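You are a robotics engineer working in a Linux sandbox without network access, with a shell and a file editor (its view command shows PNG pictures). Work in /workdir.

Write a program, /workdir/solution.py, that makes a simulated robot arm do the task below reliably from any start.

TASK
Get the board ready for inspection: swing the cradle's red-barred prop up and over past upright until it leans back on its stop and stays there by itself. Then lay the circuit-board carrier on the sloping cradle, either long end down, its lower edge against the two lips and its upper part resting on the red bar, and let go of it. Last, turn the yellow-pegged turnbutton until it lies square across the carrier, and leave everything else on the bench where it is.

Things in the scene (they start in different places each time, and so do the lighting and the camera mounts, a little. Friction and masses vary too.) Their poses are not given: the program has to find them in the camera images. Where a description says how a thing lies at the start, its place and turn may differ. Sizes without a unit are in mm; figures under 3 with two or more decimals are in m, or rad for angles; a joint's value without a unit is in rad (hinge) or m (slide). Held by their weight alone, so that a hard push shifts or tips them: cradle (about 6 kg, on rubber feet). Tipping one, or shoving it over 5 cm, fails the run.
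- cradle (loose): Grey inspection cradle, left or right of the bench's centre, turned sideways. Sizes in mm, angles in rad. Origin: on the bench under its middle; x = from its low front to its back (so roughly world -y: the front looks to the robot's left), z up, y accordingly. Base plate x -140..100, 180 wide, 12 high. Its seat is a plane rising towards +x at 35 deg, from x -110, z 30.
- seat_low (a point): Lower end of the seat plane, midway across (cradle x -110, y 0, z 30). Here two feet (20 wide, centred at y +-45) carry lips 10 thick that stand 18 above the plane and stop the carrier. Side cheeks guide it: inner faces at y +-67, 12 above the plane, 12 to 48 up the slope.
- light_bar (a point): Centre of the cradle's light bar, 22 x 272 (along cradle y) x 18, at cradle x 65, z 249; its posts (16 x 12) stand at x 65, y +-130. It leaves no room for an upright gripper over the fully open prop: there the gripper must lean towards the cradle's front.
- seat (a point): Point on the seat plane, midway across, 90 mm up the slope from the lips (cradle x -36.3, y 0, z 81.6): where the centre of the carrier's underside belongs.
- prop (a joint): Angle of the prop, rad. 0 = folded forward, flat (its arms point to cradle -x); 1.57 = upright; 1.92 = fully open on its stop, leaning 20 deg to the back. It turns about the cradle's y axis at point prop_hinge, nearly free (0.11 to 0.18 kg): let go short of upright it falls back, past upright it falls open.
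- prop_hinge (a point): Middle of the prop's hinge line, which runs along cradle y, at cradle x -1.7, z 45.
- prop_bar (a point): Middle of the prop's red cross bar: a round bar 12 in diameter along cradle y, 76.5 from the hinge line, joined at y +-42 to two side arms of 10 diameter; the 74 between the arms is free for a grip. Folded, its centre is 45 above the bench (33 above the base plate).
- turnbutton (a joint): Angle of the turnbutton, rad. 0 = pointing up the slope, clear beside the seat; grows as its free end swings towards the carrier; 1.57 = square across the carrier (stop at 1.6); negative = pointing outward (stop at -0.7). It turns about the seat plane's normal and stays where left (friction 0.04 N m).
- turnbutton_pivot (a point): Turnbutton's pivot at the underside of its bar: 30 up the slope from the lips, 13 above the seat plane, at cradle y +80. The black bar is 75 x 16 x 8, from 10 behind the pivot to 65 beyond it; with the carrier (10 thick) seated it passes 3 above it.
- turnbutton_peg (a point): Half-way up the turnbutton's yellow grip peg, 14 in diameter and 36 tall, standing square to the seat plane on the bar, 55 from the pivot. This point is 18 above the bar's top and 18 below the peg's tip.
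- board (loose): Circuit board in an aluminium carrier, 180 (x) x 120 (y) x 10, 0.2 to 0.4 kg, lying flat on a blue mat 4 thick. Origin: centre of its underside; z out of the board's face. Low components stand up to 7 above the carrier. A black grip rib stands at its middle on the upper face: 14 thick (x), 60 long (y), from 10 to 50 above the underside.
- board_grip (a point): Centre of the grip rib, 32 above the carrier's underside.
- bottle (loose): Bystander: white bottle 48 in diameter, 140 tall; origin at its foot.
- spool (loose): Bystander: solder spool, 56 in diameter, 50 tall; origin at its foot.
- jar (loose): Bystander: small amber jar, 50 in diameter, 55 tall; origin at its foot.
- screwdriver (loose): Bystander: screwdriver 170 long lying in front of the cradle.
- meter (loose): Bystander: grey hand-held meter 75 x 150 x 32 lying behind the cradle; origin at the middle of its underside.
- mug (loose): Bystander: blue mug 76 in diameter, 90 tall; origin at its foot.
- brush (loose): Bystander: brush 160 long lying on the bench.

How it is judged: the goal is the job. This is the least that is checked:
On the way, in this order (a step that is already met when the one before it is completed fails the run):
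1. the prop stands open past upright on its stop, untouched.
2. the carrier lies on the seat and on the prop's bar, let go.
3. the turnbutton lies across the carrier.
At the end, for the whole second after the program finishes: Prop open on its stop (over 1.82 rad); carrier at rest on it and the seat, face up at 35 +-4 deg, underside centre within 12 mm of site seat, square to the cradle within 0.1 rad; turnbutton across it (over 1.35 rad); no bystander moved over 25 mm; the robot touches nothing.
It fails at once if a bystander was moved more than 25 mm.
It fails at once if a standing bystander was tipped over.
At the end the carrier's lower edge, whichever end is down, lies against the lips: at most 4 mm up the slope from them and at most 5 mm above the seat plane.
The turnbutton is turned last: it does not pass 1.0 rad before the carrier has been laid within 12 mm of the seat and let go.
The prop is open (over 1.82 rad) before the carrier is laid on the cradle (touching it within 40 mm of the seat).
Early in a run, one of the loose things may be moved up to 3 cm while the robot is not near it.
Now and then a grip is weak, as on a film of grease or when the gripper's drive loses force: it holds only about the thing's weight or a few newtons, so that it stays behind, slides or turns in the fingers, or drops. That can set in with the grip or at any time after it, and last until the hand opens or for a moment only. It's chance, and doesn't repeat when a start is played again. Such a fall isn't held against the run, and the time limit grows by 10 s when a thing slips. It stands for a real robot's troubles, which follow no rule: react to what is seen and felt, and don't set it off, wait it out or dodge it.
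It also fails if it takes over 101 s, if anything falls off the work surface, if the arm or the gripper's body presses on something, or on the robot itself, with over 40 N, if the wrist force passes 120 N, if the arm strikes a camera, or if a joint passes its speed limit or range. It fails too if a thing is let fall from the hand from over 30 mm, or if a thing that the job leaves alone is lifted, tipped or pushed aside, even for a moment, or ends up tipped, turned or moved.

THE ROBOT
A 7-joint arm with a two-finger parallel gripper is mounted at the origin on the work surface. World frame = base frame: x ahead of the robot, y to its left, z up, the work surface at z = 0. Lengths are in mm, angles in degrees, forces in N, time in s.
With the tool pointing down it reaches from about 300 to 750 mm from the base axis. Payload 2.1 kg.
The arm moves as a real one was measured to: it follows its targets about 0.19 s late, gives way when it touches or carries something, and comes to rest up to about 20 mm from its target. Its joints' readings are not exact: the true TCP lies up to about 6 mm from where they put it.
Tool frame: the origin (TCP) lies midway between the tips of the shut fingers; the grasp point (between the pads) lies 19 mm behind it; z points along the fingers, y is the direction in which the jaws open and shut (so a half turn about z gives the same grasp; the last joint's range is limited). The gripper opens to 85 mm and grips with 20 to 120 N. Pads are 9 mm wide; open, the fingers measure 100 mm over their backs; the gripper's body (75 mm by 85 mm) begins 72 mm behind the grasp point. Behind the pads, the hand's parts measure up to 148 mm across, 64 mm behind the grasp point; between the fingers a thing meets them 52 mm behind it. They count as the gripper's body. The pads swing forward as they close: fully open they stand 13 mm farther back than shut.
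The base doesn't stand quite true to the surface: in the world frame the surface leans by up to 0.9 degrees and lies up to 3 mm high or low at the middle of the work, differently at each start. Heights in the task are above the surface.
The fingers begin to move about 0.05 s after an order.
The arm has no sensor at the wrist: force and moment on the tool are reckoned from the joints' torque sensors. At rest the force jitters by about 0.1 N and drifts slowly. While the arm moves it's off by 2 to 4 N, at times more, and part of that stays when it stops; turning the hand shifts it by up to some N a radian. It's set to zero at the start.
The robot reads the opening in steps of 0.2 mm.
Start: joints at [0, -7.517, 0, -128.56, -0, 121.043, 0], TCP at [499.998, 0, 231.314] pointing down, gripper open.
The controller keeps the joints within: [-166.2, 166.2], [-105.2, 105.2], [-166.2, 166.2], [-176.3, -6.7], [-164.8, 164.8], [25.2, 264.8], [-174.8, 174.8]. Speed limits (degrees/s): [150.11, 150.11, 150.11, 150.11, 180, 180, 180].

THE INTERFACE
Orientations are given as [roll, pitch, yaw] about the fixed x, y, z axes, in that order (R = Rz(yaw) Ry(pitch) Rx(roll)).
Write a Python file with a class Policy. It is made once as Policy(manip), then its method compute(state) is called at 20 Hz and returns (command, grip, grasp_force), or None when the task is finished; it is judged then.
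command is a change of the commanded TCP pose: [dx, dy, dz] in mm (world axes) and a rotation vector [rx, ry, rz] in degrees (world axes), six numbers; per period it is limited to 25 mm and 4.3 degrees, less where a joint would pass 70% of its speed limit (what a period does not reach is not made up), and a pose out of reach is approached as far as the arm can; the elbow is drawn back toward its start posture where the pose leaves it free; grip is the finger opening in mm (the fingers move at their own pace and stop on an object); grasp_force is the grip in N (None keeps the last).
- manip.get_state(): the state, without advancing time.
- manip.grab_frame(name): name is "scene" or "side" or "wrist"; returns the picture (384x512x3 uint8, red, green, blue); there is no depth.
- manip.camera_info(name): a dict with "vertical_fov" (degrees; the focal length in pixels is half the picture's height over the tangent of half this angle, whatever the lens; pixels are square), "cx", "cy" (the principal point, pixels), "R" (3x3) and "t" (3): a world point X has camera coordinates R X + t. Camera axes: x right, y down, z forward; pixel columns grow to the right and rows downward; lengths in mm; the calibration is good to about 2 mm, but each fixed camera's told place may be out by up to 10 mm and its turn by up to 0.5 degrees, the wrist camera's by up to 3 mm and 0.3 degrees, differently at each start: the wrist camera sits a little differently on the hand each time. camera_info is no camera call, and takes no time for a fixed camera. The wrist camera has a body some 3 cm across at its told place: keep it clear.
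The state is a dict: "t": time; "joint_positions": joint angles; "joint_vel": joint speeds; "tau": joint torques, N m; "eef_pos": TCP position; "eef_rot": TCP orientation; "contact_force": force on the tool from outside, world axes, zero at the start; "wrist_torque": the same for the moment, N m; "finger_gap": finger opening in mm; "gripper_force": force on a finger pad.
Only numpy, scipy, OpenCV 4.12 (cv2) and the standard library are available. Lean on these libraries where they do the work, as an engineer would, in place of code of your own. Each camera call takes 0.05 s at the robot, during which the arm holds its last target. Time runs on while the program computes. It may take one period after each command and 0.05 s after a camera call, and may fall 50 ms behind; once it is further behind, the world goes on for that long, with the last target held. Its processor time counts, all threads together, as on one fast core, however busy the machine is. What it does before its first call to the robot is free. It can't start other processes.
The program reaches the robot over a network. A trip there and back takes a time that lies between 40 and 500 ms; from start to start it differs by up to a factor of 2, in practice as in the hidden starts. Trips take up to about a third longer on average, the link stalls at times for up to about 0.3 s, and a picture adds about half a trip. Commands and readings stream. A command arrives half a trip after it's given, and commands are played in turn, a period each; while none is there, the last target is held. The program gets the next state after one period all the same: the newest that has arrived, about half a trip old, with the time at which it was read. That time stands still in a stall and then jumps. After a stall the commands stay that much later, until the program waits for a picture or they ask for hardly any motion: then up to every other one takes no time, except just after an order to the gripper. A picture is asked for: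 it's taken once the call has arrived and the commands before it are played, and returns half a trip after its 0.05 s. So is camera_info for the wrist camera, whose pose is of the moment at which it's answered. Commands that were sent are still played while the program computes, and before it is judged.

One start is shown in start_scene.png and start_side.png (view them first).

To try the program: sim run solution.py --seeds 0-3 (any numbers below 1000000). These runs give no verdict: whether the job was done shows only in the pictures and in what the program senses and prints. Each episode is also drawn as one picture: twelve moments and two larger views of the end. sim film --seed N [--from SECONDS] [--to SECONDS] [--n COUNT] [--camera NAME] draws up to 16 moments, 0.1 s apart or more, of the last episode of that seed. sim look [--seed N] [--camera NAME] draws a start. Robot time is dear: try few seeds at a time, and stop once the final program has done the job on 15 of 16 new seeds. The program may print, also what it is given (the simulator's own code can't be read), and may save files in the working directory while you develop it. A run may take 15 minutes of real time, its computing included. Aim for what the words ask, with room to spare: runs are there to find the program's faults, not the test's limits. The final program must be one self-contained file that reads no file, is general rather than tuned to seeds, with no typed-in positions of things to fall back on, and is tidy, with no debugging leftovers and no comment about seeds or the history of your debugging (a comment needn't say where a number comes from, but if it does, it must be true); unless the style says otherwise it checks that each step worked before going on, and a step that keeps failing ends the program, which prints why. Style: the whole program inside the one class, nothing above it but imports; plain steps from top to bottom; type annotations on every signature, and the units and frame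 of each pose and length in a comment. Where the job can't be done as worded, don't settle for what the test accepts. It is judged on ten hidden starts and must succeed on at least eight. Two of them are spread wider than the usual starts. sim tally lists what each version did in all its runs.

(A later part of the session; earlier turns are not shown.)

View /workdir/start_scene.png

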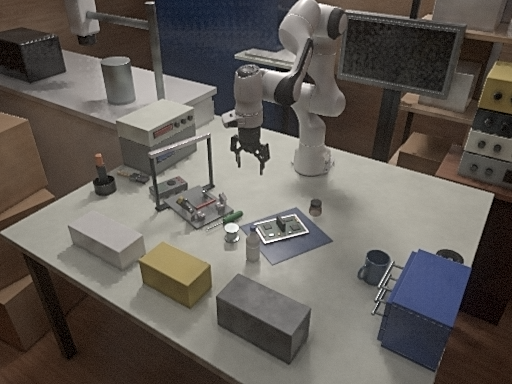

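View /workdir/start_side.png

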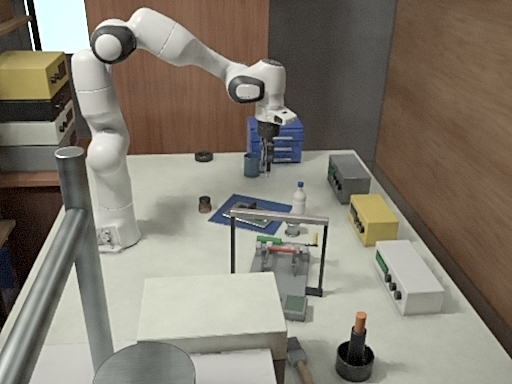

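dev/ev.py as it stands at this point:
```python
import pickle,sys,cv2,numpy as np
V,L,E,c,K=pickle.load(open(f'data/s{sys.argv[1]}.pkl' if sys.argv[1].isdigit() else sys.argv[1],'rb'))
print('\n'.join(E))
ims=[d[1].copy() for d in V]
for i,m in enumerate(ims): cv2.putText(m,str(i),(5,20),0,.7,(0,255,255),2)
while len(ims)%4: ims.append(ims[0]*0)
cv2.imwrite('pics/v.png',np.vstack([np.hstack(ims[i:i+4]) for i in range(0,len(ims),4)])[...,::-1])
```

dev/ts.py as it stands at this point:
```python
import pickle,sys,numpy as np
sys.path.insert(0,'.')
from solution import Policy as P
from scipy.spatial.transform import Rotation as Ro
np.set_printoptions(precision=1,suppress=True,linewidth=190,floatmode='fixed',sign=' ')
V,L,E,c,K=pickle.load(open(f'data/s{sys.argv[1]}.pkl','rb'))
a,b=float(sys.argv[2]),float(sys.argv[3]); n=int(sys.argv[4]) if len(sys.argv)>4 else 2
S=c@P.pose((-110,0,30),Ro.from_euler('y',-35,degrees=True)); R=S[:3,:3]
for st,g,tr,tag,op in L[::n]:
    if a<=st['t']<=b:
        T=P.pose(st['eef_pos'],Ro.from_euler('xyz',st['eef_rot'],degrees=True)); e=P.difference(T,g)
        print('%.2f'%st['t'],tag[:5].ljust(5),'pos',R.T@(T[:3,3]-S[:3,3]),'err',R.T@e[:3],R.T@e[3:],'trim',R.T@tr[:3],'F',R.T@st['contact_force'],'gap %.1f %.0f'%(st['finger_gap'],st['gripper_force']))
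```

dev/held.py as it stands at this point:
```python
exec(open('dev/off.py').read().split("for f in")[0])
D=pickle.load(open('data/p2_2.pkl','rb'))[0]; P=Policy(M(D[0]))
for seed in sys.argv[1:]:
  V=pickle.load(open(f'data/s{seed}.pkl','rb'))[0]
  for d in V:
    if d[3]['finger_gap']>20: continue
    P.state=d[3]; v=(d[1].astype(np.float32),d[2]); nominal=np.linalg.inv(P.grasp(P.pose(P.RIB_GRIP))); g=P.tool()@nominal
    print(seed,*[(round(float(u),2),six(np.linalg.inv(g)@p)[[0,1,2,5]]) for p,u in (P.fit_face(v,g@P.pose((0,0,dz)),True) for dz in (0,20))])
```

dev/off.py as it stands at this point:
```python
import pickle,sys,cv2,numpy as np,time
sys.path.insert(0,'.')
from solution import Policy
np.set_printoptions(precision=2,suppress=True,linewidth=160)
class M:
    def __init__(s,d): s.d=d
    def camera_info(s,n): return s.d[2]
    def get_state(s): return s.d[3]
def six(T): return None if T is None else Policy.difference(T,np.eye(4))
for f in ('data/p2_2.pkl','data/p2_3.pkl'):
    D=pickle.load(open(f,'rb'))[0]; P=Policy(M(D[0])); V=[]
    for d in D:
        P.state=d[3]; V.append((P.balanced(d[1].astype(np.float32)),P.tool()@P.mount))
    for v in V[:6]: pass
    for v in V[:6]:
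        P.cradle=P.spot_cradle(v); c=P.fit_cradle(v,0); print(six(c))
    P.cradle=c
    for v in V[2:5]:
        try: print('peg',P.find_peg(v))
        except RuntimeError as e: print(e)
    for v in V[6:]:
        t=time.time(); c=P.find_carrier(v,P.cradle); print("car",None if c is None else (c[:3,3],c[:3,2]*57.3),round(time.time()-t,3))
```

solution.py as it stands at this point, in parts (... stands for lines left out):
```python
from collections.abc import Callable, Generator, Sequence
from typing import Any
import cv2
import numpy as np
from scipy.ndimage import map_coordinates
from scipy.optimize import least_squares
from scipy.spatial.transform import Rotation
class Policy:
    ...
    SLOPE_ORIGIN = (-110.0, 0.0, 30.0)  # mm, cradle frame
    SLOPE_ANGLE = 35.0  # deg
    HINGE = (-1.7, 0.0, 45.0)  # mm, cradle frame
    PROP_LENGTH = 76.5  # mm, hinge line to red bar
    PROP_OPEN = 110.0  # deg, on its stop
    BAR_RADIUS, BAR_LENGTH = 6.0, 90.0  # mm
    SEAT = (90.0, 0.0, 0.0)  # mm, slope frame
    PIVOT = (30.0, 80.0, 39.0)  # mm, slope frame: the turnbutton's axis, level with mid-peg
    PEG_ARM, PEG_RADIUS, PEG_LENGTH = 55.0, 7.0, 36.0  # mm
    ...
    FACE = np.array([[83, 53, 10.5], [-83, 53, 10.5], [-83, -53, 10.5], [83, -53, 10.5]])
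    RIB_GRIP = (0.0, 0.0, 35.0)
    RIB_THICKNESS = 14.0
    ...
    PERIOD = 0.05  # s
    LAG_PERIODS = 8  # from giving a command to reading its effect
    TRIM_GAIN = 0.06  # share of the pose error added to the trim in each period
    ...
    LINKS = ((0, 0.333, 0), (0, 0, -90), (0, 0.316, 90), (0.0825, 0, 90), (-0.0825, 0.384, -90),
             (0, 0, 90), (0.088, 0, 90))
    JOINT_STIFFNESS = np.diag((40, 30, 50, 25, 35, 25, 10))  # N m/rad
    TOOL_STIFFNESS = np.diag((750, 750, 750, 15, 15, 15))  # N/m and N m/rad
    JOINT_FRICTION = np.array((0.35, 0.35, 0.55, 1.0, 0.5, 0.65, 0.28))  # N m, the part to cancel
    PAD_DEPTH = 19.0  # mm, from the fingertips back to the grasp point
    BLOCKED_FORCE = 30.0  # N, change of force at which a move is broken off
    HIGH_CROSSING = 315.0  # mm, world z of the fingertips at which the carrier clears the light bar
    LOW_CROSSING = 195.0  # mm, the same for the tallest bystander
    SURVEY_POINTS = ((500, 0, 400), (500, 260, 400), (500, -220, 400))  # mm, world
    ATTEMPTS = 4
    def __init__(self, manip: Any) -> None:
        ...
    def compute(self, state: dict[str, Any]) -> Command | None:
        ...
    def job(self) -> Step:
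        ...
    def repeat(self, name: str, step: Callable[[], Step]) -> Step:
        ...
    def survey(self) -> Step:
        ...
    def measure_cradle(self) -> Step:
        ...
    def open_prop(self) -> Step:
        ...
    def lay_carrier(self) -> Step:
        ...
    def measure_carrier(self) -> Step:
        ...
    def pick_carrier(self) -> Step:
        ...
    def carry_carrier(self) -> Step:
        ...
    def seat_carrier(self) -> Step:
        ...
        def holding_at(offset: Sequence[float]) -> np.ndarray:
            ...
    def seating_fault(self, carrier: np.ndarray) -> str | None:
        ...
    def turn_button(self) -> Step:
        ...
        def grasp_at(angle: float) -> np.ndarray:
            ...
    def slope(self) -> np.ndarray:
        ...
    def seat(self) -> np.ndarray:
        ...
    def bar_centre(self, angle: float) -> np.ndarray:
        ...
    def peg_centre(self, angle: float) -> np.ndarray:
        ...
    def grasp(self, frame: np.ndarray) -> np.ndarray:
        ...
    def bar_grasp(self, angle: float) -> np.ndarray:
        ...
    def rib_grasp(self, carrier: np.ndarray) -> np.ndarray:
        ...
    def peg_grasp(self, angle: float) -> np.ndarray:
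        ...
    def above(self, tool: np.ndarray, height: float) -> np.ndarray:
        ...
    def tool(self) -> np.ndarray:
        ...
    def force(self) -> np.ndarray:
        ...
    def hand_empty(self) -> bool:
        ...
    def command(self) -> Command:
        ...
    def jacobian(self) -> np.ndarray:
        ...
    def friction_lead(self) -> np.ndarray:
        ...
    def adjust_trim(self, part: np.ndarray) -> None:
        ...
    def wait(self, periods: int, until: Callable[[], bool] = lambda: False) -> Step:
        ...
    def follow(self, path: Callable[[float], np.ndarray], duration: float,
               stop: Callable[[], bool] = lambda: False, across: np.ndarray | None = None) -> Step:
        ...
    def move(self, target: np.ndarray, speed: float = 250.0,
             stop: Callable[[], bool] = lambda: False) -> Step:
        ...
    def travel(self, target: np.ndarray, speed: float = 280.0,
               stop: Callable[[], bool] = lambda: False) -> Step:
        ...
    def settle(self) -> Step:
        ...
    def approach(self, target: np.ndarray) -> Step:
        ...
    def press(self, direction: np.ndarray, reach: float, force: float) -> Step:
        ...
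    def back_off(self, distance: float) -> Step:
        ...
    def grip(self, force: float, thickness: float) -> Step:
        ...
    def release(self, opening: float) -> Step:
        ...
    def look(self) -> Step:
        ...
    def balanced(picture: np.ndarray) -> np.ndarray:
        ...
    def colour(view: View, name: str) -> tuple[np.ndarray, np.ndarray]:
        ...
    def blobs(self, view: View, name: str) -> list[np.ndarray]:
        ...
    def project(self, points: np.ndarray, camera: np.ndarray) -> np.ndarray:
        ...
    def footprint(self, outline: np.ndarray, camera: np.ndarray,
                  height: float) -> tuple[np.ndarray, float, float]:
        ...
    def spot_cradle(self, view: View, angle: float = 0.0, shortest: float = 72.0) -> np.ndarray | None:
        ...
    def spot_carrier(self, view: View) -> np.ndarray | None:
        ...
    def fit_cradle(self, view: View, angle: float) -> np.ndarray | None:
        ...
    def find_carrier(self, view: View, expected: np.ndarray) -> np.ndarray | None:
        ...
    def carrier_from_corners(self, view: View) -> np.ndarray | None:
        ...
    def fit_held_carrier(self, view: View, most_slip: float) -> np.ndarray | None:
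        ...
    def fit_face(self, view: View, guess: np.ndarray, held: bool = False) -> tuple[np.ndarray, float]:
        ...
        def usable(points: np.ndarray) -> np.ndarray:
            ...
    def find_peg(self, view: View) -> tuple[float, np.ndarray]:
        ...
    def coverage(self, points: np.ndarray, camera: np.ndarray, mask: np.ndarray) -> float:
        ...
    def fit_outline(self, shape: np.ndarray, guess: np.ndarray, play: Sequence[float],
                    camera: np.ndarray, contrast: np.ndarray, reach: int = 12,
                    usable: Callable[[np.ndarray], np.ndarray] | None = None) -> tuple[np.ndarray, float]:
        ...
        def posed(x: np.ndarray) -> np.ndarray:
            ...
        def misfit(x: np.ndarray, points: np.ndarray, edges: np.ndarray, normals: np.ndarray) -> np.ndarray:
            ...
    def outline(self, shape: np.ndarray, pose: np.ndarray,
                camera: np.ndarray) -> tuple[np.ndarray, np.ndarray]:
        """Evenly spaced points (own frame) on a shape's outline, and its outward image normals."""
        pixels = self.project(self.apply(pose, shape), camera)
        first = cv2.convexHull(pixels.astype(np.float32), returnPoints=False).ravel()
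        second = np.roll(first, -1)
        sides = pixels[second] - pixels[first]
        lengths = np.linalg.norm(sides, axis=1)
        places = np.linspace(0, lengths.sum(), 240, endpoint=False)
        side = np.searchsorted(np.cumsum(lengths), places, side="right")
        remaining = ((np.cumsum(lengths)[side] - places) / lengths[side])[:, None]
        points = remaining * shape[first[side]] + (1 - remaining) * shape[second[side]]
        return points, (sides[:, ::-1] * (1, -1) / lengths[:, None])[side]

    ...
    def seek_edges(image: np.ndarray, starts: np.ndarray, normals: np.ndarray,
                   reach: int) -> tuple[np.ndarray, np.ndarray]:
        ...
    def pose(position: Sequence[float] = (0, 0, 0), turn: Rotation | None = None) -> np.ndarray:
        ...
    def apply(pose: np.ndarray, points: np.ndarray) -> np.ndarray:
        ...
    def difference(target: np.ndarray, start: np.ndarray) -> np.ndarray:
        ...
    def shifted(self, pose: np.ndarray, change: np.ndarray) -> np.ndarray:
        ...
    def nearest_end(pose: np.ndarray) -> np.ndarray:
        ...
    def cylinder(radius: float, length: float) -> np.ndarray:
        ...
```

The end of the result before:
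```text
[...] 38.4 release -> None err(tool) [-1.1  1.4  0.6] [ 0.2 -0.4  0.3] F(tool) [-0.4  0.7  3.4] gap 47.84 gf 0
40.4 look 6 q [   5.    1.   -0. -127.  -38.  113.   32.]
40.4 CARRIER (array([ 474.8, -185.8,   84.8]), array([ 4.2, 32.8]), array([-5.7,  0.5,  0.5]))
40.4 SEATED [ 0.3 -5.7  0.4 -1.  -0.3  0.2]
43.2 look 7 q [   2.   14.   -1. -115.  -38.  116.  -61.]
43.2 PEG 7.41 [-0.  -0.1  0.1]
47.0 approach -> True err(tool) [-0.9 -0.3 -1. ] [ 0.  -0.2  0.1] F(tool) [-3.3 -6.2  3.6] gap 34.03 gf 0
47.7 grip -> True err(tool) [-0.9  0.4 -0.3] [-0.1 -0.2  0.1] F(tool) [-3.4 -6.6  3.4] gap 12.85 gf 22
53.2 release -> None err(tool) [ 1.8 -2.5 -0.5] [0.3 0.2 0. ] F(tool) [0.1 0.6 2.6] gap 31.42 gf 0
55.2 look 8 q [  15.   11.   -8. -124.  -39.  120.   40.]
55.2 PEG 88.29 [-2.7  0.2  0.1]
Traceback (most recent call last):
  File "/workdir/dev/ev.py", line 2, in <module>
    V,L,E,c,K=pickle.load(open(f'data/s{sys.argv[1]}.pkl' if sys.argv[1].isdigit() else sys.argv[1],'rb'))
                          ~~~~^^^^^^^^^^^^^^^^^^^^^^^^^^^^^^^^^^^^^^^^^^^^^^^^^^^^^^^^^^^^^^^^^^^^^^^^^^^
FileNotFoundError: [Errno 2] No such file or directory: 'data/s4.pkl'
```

```bash
cd /workdir; ls data; mv data/run_* data/s4.pkl; python3 dev/ev.py 4 | head -32; python3 - <<'E'
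import pickle,cv2,numpy as np
g=lambda s,i:pickle.load(open(f'/workdir/data/s{s}.pkl','rb'))[0][i][1]
ims=[g(4,2),g(4,4),g(4,5),g(4,6),g(5,3),g(5,6),g(5,7),g(5,8),g(6,4),g(6,5),g(6,6),g(6,7)]
cv2.imwrite('/workdir/pics/v.png',np.vstack([np.hstack(ims[i:i+4]) for i in range(0,len(ims),4)])[...,::-1])
E
python3 dev/ts.py 6 24 38.5 5
```

View /workdir/pics/v.png

```text
p2_2.pkl
p2_3.pkl
probe0.pkl
probe1.pkl
run_260184.pkl
s0.pkl
s1.pkl
s2.pkl
s3.pkl
s5.pkl
s6.pkl
1.7 look 0 q [  -0.  -11.   -0. -107.    0.   97.    0.]
1.7 CRADLE [ 525.2 -150.2    0.    -0.    -0.  -108.6]
4.5 look 1 q [   0.   16.   -1. -119.  -18.  128.   30.]
4.5 CRADLE [-3.1 -1.8  0.   0.   0.  -0. ]
4.5 FITCRADLE [ 1.3 -1.3 -4.6  0.   0.   0.2]
8.3 approach -> True err(tool) [-1.1  0.9 -0.4] [-0.1 -0.1  0.1] F(tool) [-0.9 -4.1 -2.2] gap 38.08 gf 1
9.0 grip -> True err(tool) [ 0.3 -1.1 -0.4] [0.  0.1 0.1] F(tool) [-2.  -1.4 -3.4] gap 10.47 gf 21
13.2 release -> None err(tool) [ 0.2 -1.2 -0.7] [ 0.   0.1 -0.1] F(tool) [-0.5 -2.7 -3.5] gap 33.8 gf 0
15.4 look 2 q [  14.   20.   -5. -106.  -31.  105.   41.]
15.4 FITCRADLE [ 3.5  1.   7.3  0.   0.  -0.2]
18.8 look 3 q [  22.   -1.    9. -131.    0.  131.   15.]
18.8 CARRIER (array([434.3, 275.4,   3.4]), array([0.9, 0.4]), array([-0.1,  7. , -1.1]))
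23.5 approach -> True err(tool) [ 1.4 -0.3  1. ] [0.1 0.1 0.2] F(tool) [ 1.3  0.7 -0.8] gap 48.08 gf 0
24.2 grip -> True err(tool) [ 2.2 -1.1 -0.4] [0.1 0.3 0.2] F(tool) [0.4 0.1 0.1] gap 11.42 gf 98
25.6 look 4 q [  31.   15.    2. -133.   -1.  147.   16.]
25.6 HELD [ 0.1 -3.7  1.4 -0.  -0.   0.1]
31.0 look 5 q [ 16.  27. -13. -95. -27. 105.  33.]
31.0 HELD [-0.5 -3.7  2.1 -0.   0.   0.1]
31.0 CRADLE [11.1 -2.  -0.   0.   0.  -0.2]
35.3 approach -> True err(tool) [-1.2 -0.5  0.6] [-0.1 -0.2 -0.2] F(tool) [-0.2 -3.2 -0.2] gap 11.42 gf 98
36.7 press -> True err(tool) [  2.8   2.8 -13. ] [0.2 0.7 0.3] F(tool) [ 0.2 -3.3 -4.4] gap 11.42 gf 99
39.3 press -> True err(tool) [  4.2  26.5 -12.1] [-0.3  0.2  0.1] F(tool) [ 1.6  5.8 -8.6] gap 11.42 gf 99
40.1 release -> None err(tool) [ 0.1  0.6 -0.6] [-0.4 -0.3  0.2] F(tool) [-0.4 -2.8 -2.7] gap 46.17 gf 0
42.2 look 6 q [  18.   20.   -9. -102.  -28.  101.   40.]
42.2 CARRIER (array([ 537.1, -114.2,   83.5]), array([11.1, 31.3]), array([8.1, 8.9, 6.5]))
42.2 SEATED [-5.3  4.9 11.7 -0.6 -0.4  0.2]
43.4 look 7 q [ 20.  20.  -8. -98. -27.  96.  39.]
43.4 CARRIER (array([ 537.4, -115.1,   82.9]), array([11.1, 31. ]), array([ 0.3, -1. , -0.6]))
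48.1 approach -> True err(tool) [-0.5  0.1 -1.9] [ 0.  -0.1 -0.1] F(tool) [-0.6 -2.9 -2.4] gap 48.08 gf 0
48.9 grip -> True err(tool) [ 0.1 -0.6 -1.3] [ 0.1 -0.  -0.1] F(tool) [-0.2 -4.1 -5.3] gap 11.42 gf 98
50.2 look 8 q [  14.   23.  -11. -112.  -31.  115.   41.]
50.2 HELD [-0.3 -1.2  1.6  0.  -0.   0.1]
24.19       pos [-217.2  -49.7  150.5] err [ -9.1   3.4 -14.0] [ 0.1 -0.1 -0.2] trim [-1.2  1.5  1.1] F [-1.1 -1.1 -1.6] gap 10.9 98
24.96       pos [-212.1  -47.8  159.5] err [ -8.8   5.2 -12.2] [ 0.4  0.0 -0.4] trim [-1.2  1.5  1.1] F [-0.4 -0.9 -2.3] gap 10.9 98
25.21       pos [-212.0  -47.8  159.6] err [-23.1   4.9 -33.6] [ 0.4  0.0 -0.4] trim [-1.2  1.5  1.1] F [-0.4 -0.9 -1.6] gap 13.3 21
25.44       pos [-206.2  -49.2  166.4] err [-32.8   3.1 -49.6] [ 0.1 -0.1 -0.3] trim [-1.2  1.5  1.1] F [-2.8 -1.0 -2.8] gap 10.5 102
25.71       pos [-188.6  -47.7  192.4] err [-22.4   4.4 -34.3] [-0.2 -0.4 -0.3] trim [-1.2  1.5  1.1] F [-1.2 -2.1 -1.8] gap 10.5 102
25.96       pos [-174.0  -44.6  216.2] err [-23.3   7.5 -32.7] [-0.5 -0.9 -0.2] trim [-1.2  1.5  1.1] F [-0.3 -1.8 -0.9] gap 10.5 102
26.20       pos [-168.5  -43.4  225.6] err [-40.5   8.7 -55.7] [-0.5 -1.2 -0.3] trim [-1.2  1.5  1.1] F [-2.4 -1.0 -2.6] gap 10.5 102
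26.45       pos [-154.9  -46.0  241.5] err [-34.8   3.6 -40.7] [-0.4 -1.1 -0.1] trim [-1.2  1.5  1.1] F [-2.5 -1.1 -3.1] gap 10.5 102
26.71       pos [-130.7  -43.9  276.0] err [-36.9  -7.4  12.2] [ 0.4 -0.7  0.8] trim [-1.2  1.5  1.1] F [ 0.3 -0.0 -0.1] gap 10.5 102
26.94       pos [-120.5  -41.0  280.0] err [-68.5 -25.4  45.5] [ 1.7 -0.5  2.1] trim [-1.2  1.5  1.1] F [-1.7 -1.9 -1.6] gap 10.5 102
27.21       pos [-92.5 -29.5 258.0] err [-89.7 -38.4  57.9] [ 2.0 -0.3  3.2] trim [-1.2  1.5  1.1] F [-1.2 -2.1 -0.8] gap 10.5 102
27.46       pos [-47.2 -14.1 226.1] err [-92.9 -47.3  59.9] [ 2.1  0.0  3.5] trim [-1.2  1.5  1.1] F [-2.0 -1.0 -1.3] gap 10.5 102
27.71       pos [   2.4    8.7  195.2] err [-82.7 -44.1  56.6] [ 2.3  0.2  2.8] trim [-1.2  1.5  1.1] F [-1.8 -1.8 -1.9] gap 10.5 102
27.96       pos [  50.2   35.5  159.9] err [-57.1 -28.4  36.8] [ 1.7 -0.5  1.9] trim [-1.2  1.5  1.1] F [-1.4 -0.6 -2.1] gap 10.5 102
28.20       pos [  87.9   53.4  131.7] err [-22.5 -11.6  11.1] [ 0.3  2.4  0.5] trim [-1.2  1.5  1.1] F [-1.3 -0.2 -1.8] gap 10.5 102
28.45       pos [ 108.2   64.9  116.3] err [-6.1 -0.1 -0.4] [-0.3 15.5 -0.4] trim [-1.2  1.5  1.1] F [-1.4 -0.7 -2.5] gap 10.5 102
28.71       pos [ 113.2   66.9  112.5] err [-5.3  1.9  0.1] [-0.7 25.0  0.0] trim [-1.2  1.5  1.1] F [-0.9 -1.2 -4.0] gap 10.5 102
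28.96       pos [ 113.6   69.0  112.7] err [-6.4  4.0  1.7] [ 0.0 16.2 -0.4] trim [-1.2  1.5  1.1] F [-2.3 -0.5 -3.4] gap 10.5 102
29.21       pos [ 108.9   67.5  113.0] err [-11.1   2.5   2.0] [ 1.1  4.3 -0.3] trim [-1.2  1.5  1.1] F [-1.2  0.5 -3.6] gap 10.5 102
29.87       pos [ 109.9   67.3  109.0] err [-9.4 10.6 -0.4] [-0.2  0.5  0.2] trim [-1.2  1.5  1.1] F [-0.2  0.1 -4.4] gap 10.5 102
30.12       pos [ 110.6   67.4  108.8] err [-6.2 43.5  5.8] [-0.1  0.4  0.3] trim [-1.2  1.5  1.1] F [-0.6 -0.4 -4.0] gap 10.5 102
30.38       pos [ 111.4   55.1  102.2] err [-3.7 51.5  3.2] [-0.4 -0.1  0.2] trim [-1.2  1.5  1.1] F [ 0.7 -0.1 -4.6] gap 10.5 102
30.62 appro pos [ 109.6   24.9   94.9] err [-5.6 21.3 -4.0] [-0.6 -0.3  0.1] trim [-1.2  1.5  1.1] F [-1.5 -0.8 -5.5] gap 10.5 102
30.84 appro pos [ 109.5    7.5   94.3] err [-5.5  3.9 -4.0] [-0.5  0.0  0.1] trim [-0.7  1.0  1.0] F [-1.3 -0.2 -4.5] gap 10.5 102
31.13 appro pos [ 110.1    5.6   95.5] err [-3.4  2.0  3.4] [-0.3  0.2  0.1] trim [ 0.2  0.6  0.8] F [-0.7 -1.1 -3.8] gap 10.5 102
31.38 appro pos [ 110.1    5.3   95.1] err [-1.0  1.7 13.8] [-0.3  0.2  0.1] trim [ 1.5 -0.0  0.5] F [-0.7 -1.3 -3.7] gap 10.5 102
31.63 appro pos [ 111.3    4.6   88.5] err [  3.2   1.0  20.1] [ 0.0  0.3  0.0] trim [ 2.3 -0.5  0.3] F [-1.1 -0.9 -4.8] gap 10.5 102
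31.88 appro pos [ 111.7    2.2   78.6] err [ 6.5 -1.4 22.6] [ 0.2  0.2 -0.1] trim [ 2.2 -0.3  0.3] F [-1.5 -1.4 -4.0] gap 10.5 102
32.13 appro pos [ 109.2    1.3   65.4] err [ 6.2 -2.3 18.8] [ 0.2  0.1 -0.1] trim [ 1.7  0.3  0.4] F [-0.4 -1.2 -3.8] gap 10.5 102
32.38 appro pos [ 105.9    1.2   52.9] err [ 3.8 -2.4  9.9] [ 0.1  0.0 -0.1] trim [ 1.2  1.0  0.5] F [-0.6 -0.4 -3.6] gap 10.5 102
32.63 appro pos [102.3  -0.5  43.1] err [ 0.1 -4.1  0.1] [-0.4 -0.0 -0.0] trim [ 1.2  1.0  0.5] F [-0.5 -1.4 -4.2] gap 10.5 102
32.88 appro pos [100.5  -0.3  39.0] err [-1.7 -3.9 -3.9] [-0.7 -0.1  0.0] trim [ 1.4  1.5  1.0] F [-1.5 -0.0 -3.8] gap 10.5 102
33.12 appro pos [ 99.8   0.7  39.6] err [-2.4 -2.9 -3.3] [-0.6 -0.1  0.1] trim [ 2.1  2.5  2.1] F [-1.2  0.0 -4.6] gap 10.5 102
33.38 appro pos [ 99.4   1.3  39.8] err [-2.7 -2.3 -3.1] [-0.5  0.0  0.1] trim [ 2.9  3.3  3.0] F [-0.8 -0.3 -4.3] gap 10.5 102
33.61 appro pos [ 99.4   2.3  39.8] err [-2.8 -1.4 -3.2] [-0.3  0.1  0.0] trim [ 3.7  3.8  4.0] F [-0.0  0.2 -4.0] gap 10.5 102
33.88 appro pos [ 99.2   2.8  40.2] err [-3.0 -0.8 -2.8] [-0.2  0.1  0.1] trim [ 4.5  4.1  4.9] F [ 0.7 -0.0 -3.8] gap 10.5 102
34.13 press pos [ 98.5   4.5  41.8] err [-3.3  0.9  1.2] [ 0.0  0.1  0.2] trim [ 4.9  4.0  5.2] F [-0.0  0.7 -3.8] gap 10.5 102
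34.37 press pos [ 99.0   5.3  42.2] err [-2.2  1.7  5.6] [ 0.1  0.1  0.1] trim [ 4.9  3.6  5.2] F [-0.9  0.9 -4.2] gap 10.5 102
34.62 press pos [ 102.2    5.7   40.6] err [ 1.6  2.1  7.9] [ 0.2 -0.1  0.1] trim [ 4.9  3.0  5.2] F [-1.3 -0.7 -4.3] gap 10.5 102
34.87 press pos [ 103.1    7.1   39.2] err [  3.1   3.5  10.5] [ 0.6 -0.1 -0.0] trim [ 4.9  2.1  5.2] F [-1.3 -2.6 -3.3] gap 10.5 103
35.14 press pos [ 103.1    7.8   38.6] err [  3.7   4.2  13.8] [ 0.9 -0.2 -0.2] trim [ 4.9  1.0  5.2] F [-0.9 -2.4 -1.1] gap 10.5 103
35.38 press pos [ 103.2    8.4   38.1] err [  5.0   4.8  16.5] [ 1.1 -0.1 -0.2] trim [ 4.9 -0.4  5.2] F [-1.3 -2.4  0.9] gap 10.5 103
35.62 press pos [ 103.3    8.7   37.8] err [  9.1   5.1  16.2] [ 1.2 -0.1 -0.3] trim [ 4.9 -1.9  5.2] F [-1.1 -1.9  1.7] gap 10.5 103
35.88 press pos [ 103.0    8.7   37.6] err [ 12.9   5.1  16.0] [ 1.2 -0.0 -0.3] trim [ 4.9 -3.4  5.2] F [ 0.0 -2.1  2.9] gap 10.7 103
36.13 press pos [ 101.4    8.6   37.6] err [ 15.2   5.0  16.0] [ 1.2 -0.0 -0.4] trim [ 4.9 -4.9  5.2] F [ 0.5 -2.1  3.2] gap 10.7 103
36.38 press pos [ 96.6   8.4  37.5] err [ 14.4   4.8  15.9] [ 1.2  0.0 -0.2] trim [ 4.9 -6.4  5.2] F [ 2.0 -0.9  2.8] gap 10.7 103
36.63 press pos [ 92.5   8.0  37.2] err [ 14.4   4.4  15.6] [ 1.1  0.0 -0.0] trim [ 4.9 -7.8  5.2] F [ 1.3  0.0  2.8] gap 10.7 104
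36.88 press pos [ 89.7   2.9  29.1] err [15.6 -0.7  7.6] [ 0.1 -0.2  0.3] trim [ 4.9 -8.5  5.2] F [ 3.2 -0.1 -4.3] gap 10.5 103
37.12 press pos [89.7 -0.5 23.3] err [19.5 -4.1  1.7] [-0.7 -0.4  0.3] trim [ 4.9 -7.5  5.2] F [ 4.4  0.1 -4.3] gap 10.5 103
37.36 press pos [89.6 -0.7 22.5] err [23.5 -4.3  0.9] [-0.9 -0.5  0.3] trim [ 4.9 -6.2  5.2] F [ 5.2  0.4 -4.2] gap 10.7 103
37.63 relea pos [89.4 -0.6 22.8] err [ 0.0  0.0  0.0] [ 0.0  0.0  0.0] trim [ 4.9 -5.2  5.2] F [ 7.7 -1.0 -3.9] gap 10.7 103
37.88 relea pos [89.2 -0.6 23.0] err [-0.2  0.0  0.2] [-0.0 -0.1 -0.1] trim [ 4.9 -5.2  5.2] F [ 9.9 -0.8 -4.0] gap 10.7 103
38.13 relea pos [90.5 -1.6 22.1] err [ 1.1 -0.9 -0.8] [-0.3  0.0 -0.4] trim [ 4.9 -5.2  5.2] F [ 0.0  0.4 -4.0] gap 10.5 103
38.38 relea pos [90.8 -1.8 22.2] err [ 1.4 -1.2 -0.6] [-0.4  0.2 -0.4] trim [ 4.9 -5.2  5.2] F [ 0.2  0.0 -3.7] gap 44.0 0
```

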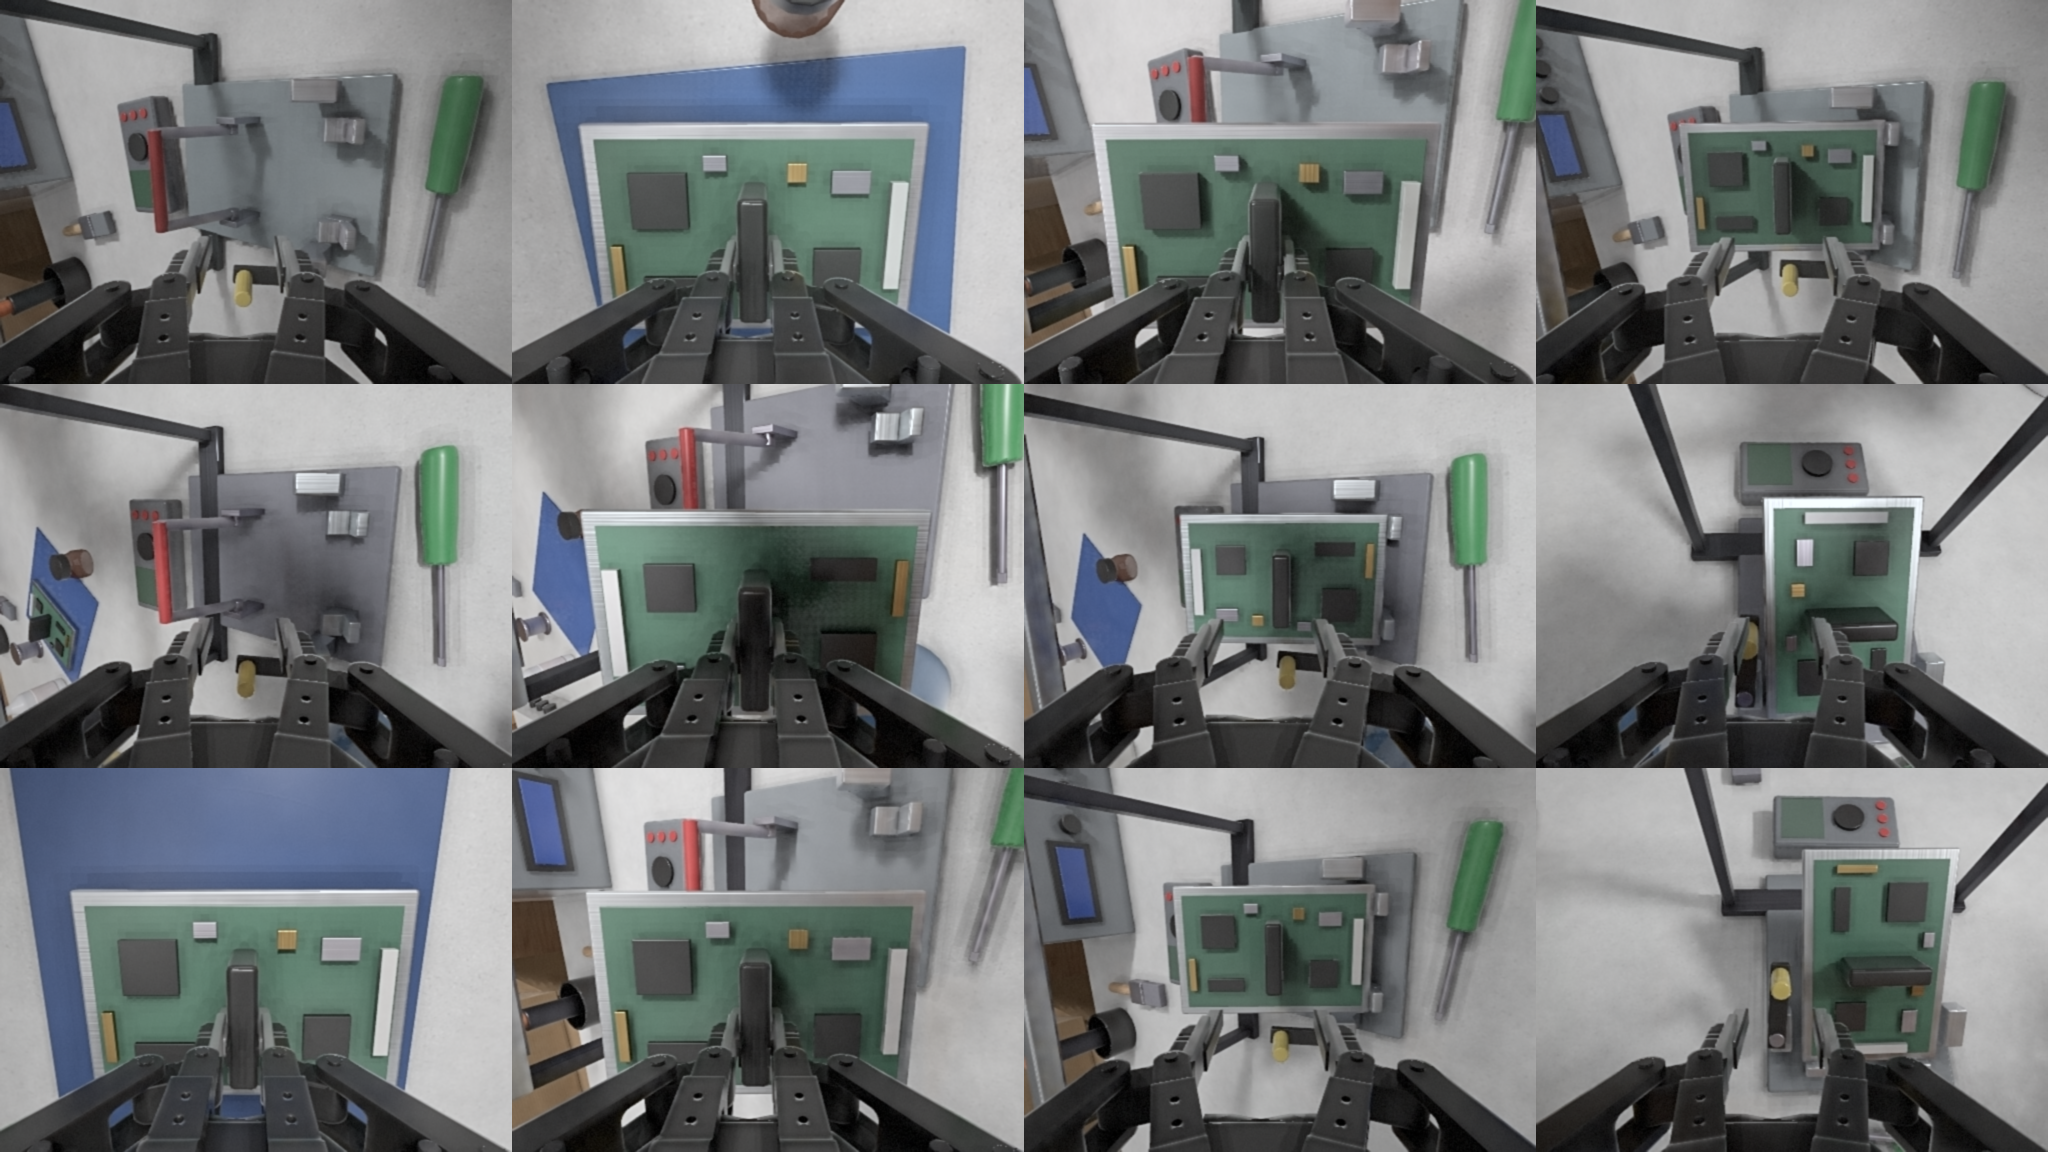

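```bash
cd /workdir; python3 dev/ts.py 5 45 50.2 8; cat > dev/ov3.py <<'E'
exec(open('dev/off.py').read().split("for f in")[0])
from scipy.spatial.transform import Rotation
D=pickle.load(open('data/p2_2.pkl','rb'))[0]; P=Policy(M(D[0])); out=[]
for seed,i in ((4,1),(3,1),(5,2),(6,1),(1,2),(2,2),(0,2)):
    V=pickle.load(open(f'data/s{seed}.pkl','rb'))[0]; v=(V[i][1].astype(np.float32),V[i][2])
    P.cradle=None; P.cradle=P.spot_cradle(v); c=P.fit_cradle(v,0)
    bar=P.apply(P.pose(P.bar_centre(0),Rotation.from_euler('x',90,degrees=True)),P.cylinder(6,90))
    im=cv2.resize(V[i][1],None,fx=6,fy=6,interpolation=cv2.INTER_CUBIC); px=((P.project(P.apply(c,bar),v[1])+.5)*6).astype(np.int32)
    cv2.polylines(im,[cv2.convexHull(px)],True,(0,255,0)); x,y=px.mean(0).astype(int); out.append(im[y-460:y+460,x-140:x+140])
cv2.imwrite('pics/v.png',np.hstack(out)[...,::-1])
E
python3 dev/ov3.py
```

View /workdir/pics/v.png

```text
45.31       pos [ 92.6   4.1  18.2] err [ 0.2  0.2 -0.1] [-0.1 -0.7 -0.1] trim [-0.8 -6.6  5.6] F [-4.0  0.8 -1.0] gap 48.1 0
45.71       pos [ 92.6   4.1  18.2] err [  0.7   0.2 -40.2] [-0.1 -0.7 -0.1] trim [-0.8 -6.6  5.6] F [-3.9  0.9 -1.4] gap 48.1 0
46.09       pos [ 101.3    0.8   43.6] err [  9.9  -3.1 -69.6] [-0.7 -1.3 -0.6] trim [-0.8 -6.6  5.6] F [-4.4  0.8 -1.3] gap 48.1 0
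46.51       pos [105.1  -2.4 103.8] err [ 14.0  -6.3 -32.3] [-1.1 -1.6 -0.6] trim [-0.8 -6.6  5.6] F [-4.2  1.0 -2.1] gap 48.1 0
46.91       pos [102.3  -0.3 131.8] err [11.1 -4.4 -4.3] [-1.4 -1.4 -0.9] trim [-0.8 -6.6  5.6] F [-3.9  2.4 -0.3] gap 48.1 0
47.83       pos [ 98.5  -2.4 133.1] err [  8.3 -17.7   1.7] [ -0.5  -1.5 -13.7] trim [-0.8 -6.6  5.6] F [-5.2  1.4  0.2] gap 34.0 0
48.24       pos [  99.5    4.6  131.9] err [ 11.0 -32.8   9.9] [ -0.4  -1.2 -27.4] trim [-0.8 -6.6  5.6] F [-3.8  0.7 -0.6] gap 34.0 0
48.62       pos [ 103.7   23.8  116.7] err [ 17.2 -37.4   4.7] [ -1.2  -1.7 -31.5] trim [-0.8 -6.6  5.6] F [-3.2 -1.9 -0.7] gap 34.0 0
49.04       pos [ 112.9   41.1  100.1] err [ 27.7 -36.4  -4.9] [ -2.6  -2.4 -21.7] trim [-0.8 -6.6  5.6] F [-1.9 -1.3 -1.4] gap 34.0 0
49.43       pos [ 115.3   52.0   88.0] err [ 30.3 -28.0 -16.0] [-3.5 -2.1 -5.0] trim [-0.8 -6.6  5.6] F [ 0.3 -1.5 -0.4] gap 34.0 0
```

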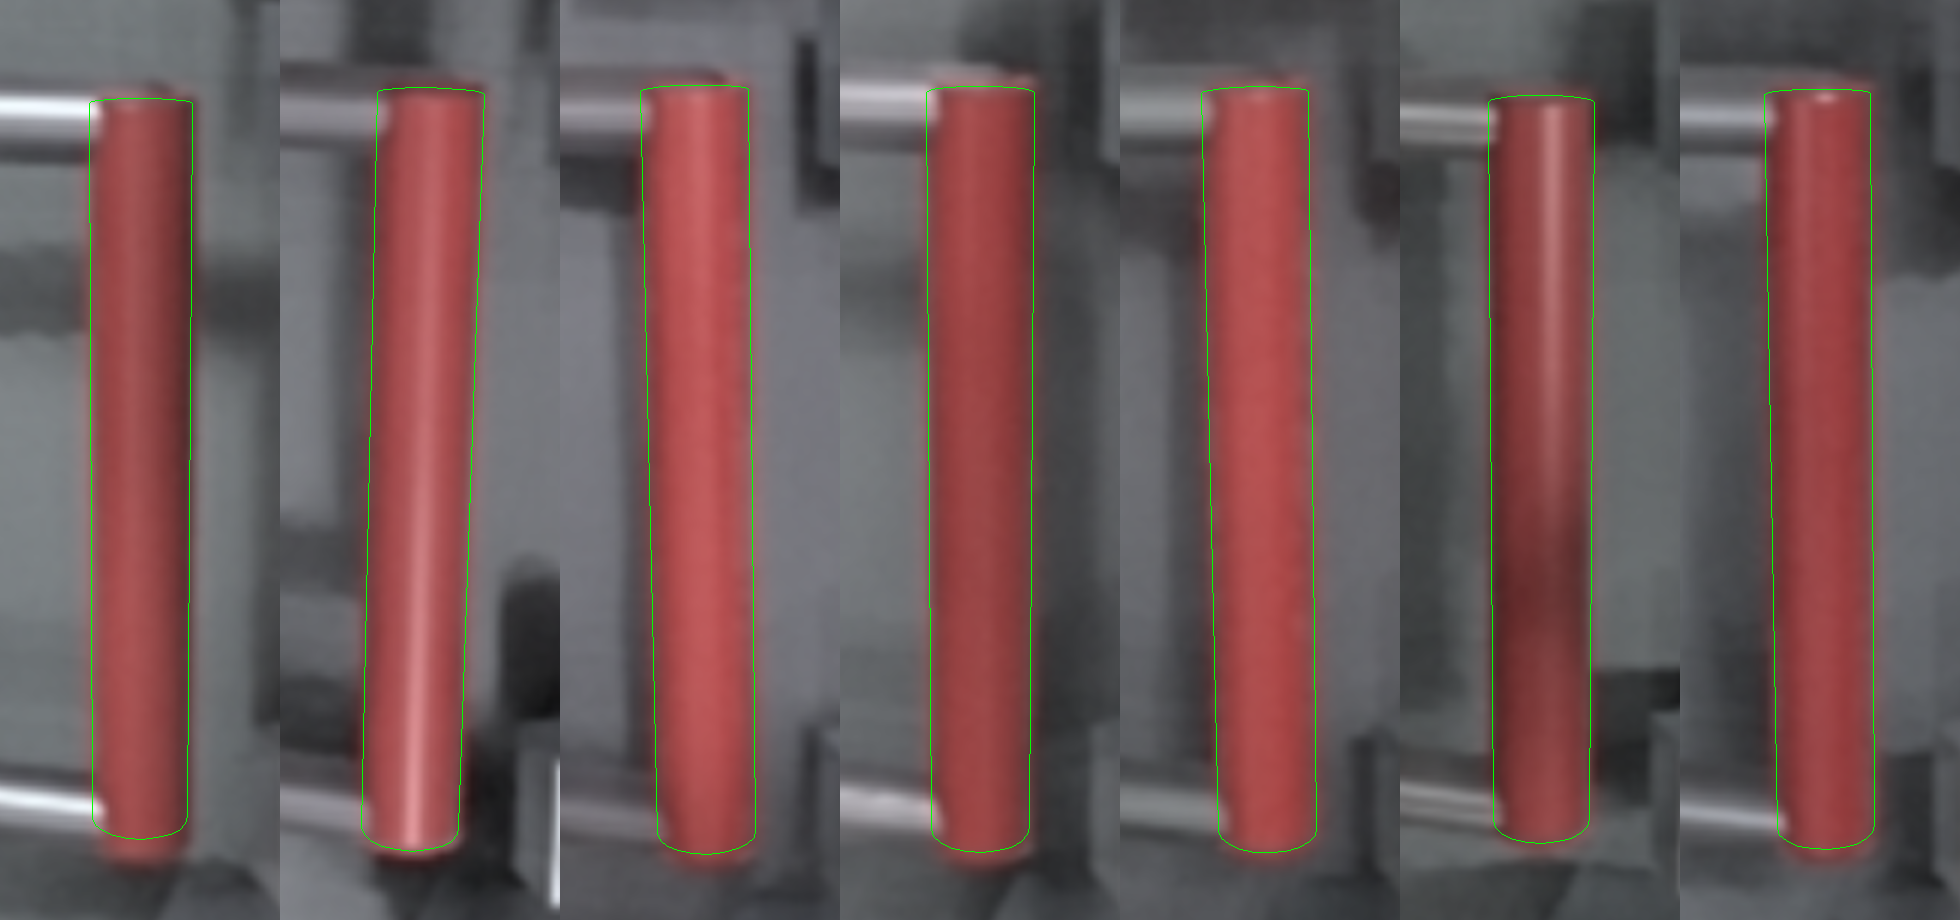

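```bash
cd /workdir; python3 - <<'E'
s=open('solution.py').read()
i=s.index('        places = np.linspace(0, lengths.sum()'); j=s.index('        points = remaining')
s=s[:i]+'''        shares = np.sqrt(lengths)  # short sides get more than their due: they fix a bar's length
        places = np.linspace(0, shares.sum(), 240, endpoint=False)
        side = np.searchsorted(np.cumsum(shares), places, side="right")
        remaining = ((np.cumsum(shares)[side] - places) / shares[side])[:, None]
'''+s[j:]
s=s.replace("Evenly spaced points (own frame) on a shape's outline","Points (own frame) round a shape's outline")
open('solution.py','w').write(s)
E
cat > dev/bar.py <<'E'
exec(open('dev/off.py').read().split("for f in")[0])
D=pickle.load(open('data/p2_2.pkl','rb'))[0]; P=Policy(M(D[0]))
fo=P.fit_outline; U=[]
def f2(*a,**k):
    r=fo(*a,**k); U.append(round(float(r[1]),2)); return r
P.fit_outline=f2
for L in (89,90,91,92):
  P.BAR_LENGTH=L; print(L)
  for seed,i,j in ((0,2,7),(1,2,7),(2,2,7),(3,1,6),(4,1,6),(5,2,7),(6,1,6)):
    V=[(d[1].astype(np.float32),d[2]) for d in pickle.load(open(f'data/s{seed}.pkl','rb'))[0]]; U.clear()
    P.cradle=None; P.cradle=P.spot_cradle(V[i]); c=P.cradle=P.fit_cradle(V[i],0); o=P.fit_cradle(V[i+1],110); u=U[:]
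    car=P.find_carrier(V[j],P.seat())
    print('  ',seed,u,'z %.1f'%c[2,3],'open',six(np.linalg.inv(c)@o)[[0,1,2,5]],'seated',six(P.nearest_end(np.linalg.inv(P.seat())@car)))
E
python3 dev/bar.py
```

```text
89
   0 [0.92, 0.92] z 5.7 open [ 2.02  2.25 -1.62 -0.57] seated [ 0.3   6.34 -4.4  -0.04 -0.26 -0.12]
   1 [0.91, 0.95] z 5.5 open [ 2.47  1.27 -0.15 -0.41] seated [ 1.93  8.84  5.66  1.47 11.1   0.55]
   2 [0.93, 0.95] z 3.0 open [ 2.   -1.14 -3.45 -0.55] seated [-1.55  6.83 -6.07  0.34  0.36  0.  ]
   3 [0.93, 0.95] z 5.2 open [ 0.06  1.02 -0.6  -2.11] seated [-0.67  4.94 -5.64  1.05  0.17 -0.76]
   4 [0.88, 0.93] z 3.9 open [ 2.41  1.55  1.5  -0.16] seated [ 0.87  4.48 -3.05 -0.56 -0.39  0.16]
   5 [0.92, 0.92] z 8.2 open [ 2.05  2.9  -1.97 -0.78] seated [-1.36  4.58 -5.84  0.94  0.07 -0.25]
   6 [0.91, 0.9] z 8.3 open [ 0.07 -1.23 -1.8  -0.09] seated [-1.59 -4.36 -5.1  -0.9  -0.27  0.28]
90
   0 [0.92, 0.96] z 3.3 open [ 3.78  2.25 -1.29 -0.64] seated [ 1.12  5.57 -2.13 -0.07 -0.26 -0.17]
   1 [0.92, 0.96] z 3.2 open [ 4.39  1.24  0.03 -0.41] seated [ 2.73  8.09  7.86  1.46 11.1   0.53]
   2 [0.93, 0.95] z 0.8 open [ 3.8  -1.18 -3.33 -0.52] seated [-0.81  6.07 -3.87  0.36  0.36  0.02]
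   3 [0.93, 0.96] z 3.0 open [ 1.97  0.98 -0.41 -2.13] seated [ 0.14  4.17 -3.49  1.04  0.17 -0.77]
   4 [0.88, 0.93] z 1.6 open [ 4.27  1.5   1.82 -0.2 ] seated [ 1.66  3.73 -0.79 -0.58 -0.39  0.14]
   5 [0.92, 0.93] z 5.9 open [ 3.84  2.95 -1.73 -0.82] seated [-0.61  3.85 -3.59  0.92  0.07 -0.28]
   6 [0.92, 0.91] z 6.1 open [ 1.92 -1.28 -1.66 -0.09] seated [-0.81 -5.14 -2.92 -0.9  -0.27  0.28]
91
   0 [0.93, 0.97] z 1.1 open [ 5.54  2.28 -1.01 -0.67] seated [ 1.92  4.83  0.09 -0.09 -0.26 -0.2 ]
   1 [0.92, 0.96] z 0.9 open [ 6.28  1.2   0.27 -0.47] seated [ 3.56  7.32 10.1   1.44 11.1   0.49]
   2 [0.93, 0.96] z -1.5 open [ 5.67 -1.23 -3.18 -0.49] seated [-0.05  5.27 -1.6   0.37  0.36  0.05]
   3 [0.93, 0.97] z 0.7 open [ 3.88  0.95 -0.22 -2.17] seated [ 0.96  3.39 -1.34  1.03  0.17 -0.79]
   4 [0.89, 0.94] z -0.7 open [ 6.14  1.54  2.13 -0.23] seated [ 2.46  3.    1.49 -0.58 -0.39  0.14]
   5 [0.93, 0.95] z 3.7 open [ 5.63  3.03 -1.54 -0.79] seated [ 0.14  3.15 -1.39  0.92  0.07 -0.27]
   6 [0.93, 0.92] z 3.9 open [ 3.84 -1.3  -1.63 -0.03] seated [-0.07 -5.89 -0.77 -0.89 -0.27  0.29]
92
   0 [0.93, 0.98] z -1.2 open [ 7.35  2.35 -0.76 -0.64] seated [ 2.71  4.1   2.3  -0.09 -0.26 -0.2 ]
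   1 [0.93, 0.97] z -1.3 open [ 8.17  1.2   0.5  -0.51] seated [ 4.37  6.57 12.32  1.43 11.1   0.48]
   2 [0.94, 0.96] z -3.8 open [ 7.46 -1.31 -2.99 -0.46] seated [0.72 4.48 0.65 0.38 0.36 0.06]
   3 [0.94, 0.98] z -1.5 open [ 5.81  0.93 -0.06 -2.18] seated [ 1.78  2.63  0.79  1.03  0.17 -0.79]
   4 [0.89, 0.95] z -3.0 open [ 7.98  1.47  2.45 -0.26] seated [ 3.26  2.24  3.73 -0.6  -0.39  0.11]
   5 [0.93, 0.95] z 1.4 open [ 7.37  3.09 -1.28 -0.85] seated [ 0.88  2.43  0.82  0.91  0.07 -0.3 ]
   6 [0.93, 0.93] z 1.7 open [ 5.67 -1.33 -1.5   0.01] seated [ 0.69 -6.64  1.38 -0.89 -0.27  0.3 ]
```

```bash
cd /workdir; sed -i 's/6.0, 90.0/6.0, 91.5/' solution.py; cat > dev/ov4.py <<'E'
exec(open('dev/off.py').read().split("for f in")[0])
D=pickle.load(open('data/p2_2.pkl','rb'))[0]; P=Policy(M(D[0]))
V=[(d[1].astype(np.float32),d[2]) for d in pickle.load(open(f'data/s1.pkl','rb'))[0]]
P.cradle=P.spot_cradle(V[2]); P.cradle=P.fit_cradle(V[2],0)
fo=P.fit_outline
def f2(*a,**k):
    r=fo(*a,**k); print(a[5],round(r[1],2),six(P.nearest_end(np.linalg.inv(P.seat())@r[0]))); return r
P.fit_outline=f2
v=V[7]; c=P.find_carrier(v,P.seat())
im=cv2.resize(v[0].astype(np.uint8),None,fx=5,fy=5,interpolation=cv2.INTER_CUBIC)
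for b in P.blobs(v,'green'): cv2.polylines(im,[((b+.5)*5).astype(np.int32)],True,(255,255,0))
cv2.polylines(im,[((P.project(P.apply(c,P.FACE),v[1])+.5)*5).astype(np.int32)],True,(255,0,0))
cv2.imwrite('pics/v.png',im[450:1450,500:2000,::-1])
E
python3 dev/ov4.py
```

View /workdir/pics/v.png

```text
24 0.96 [ 2.01  6.85  2.99 -0.51  1.34  0.2 ]
6 0.76 [ 3.96  6.94 11.19  1.43 11.1   0.48]
6 0.72 [2.36 3.22 9.84 7.51 3.32 0.53]
24 0.96 [ 2.    6.85  2.94 -0.5   1.52  0.26]
6 0.76 [ 3.97  6.93 11.37  1.41 11.19  0.5 ]
6 0.75 [ 3.96  6.94 11.39  1.41 11.18  0.5 ]
```

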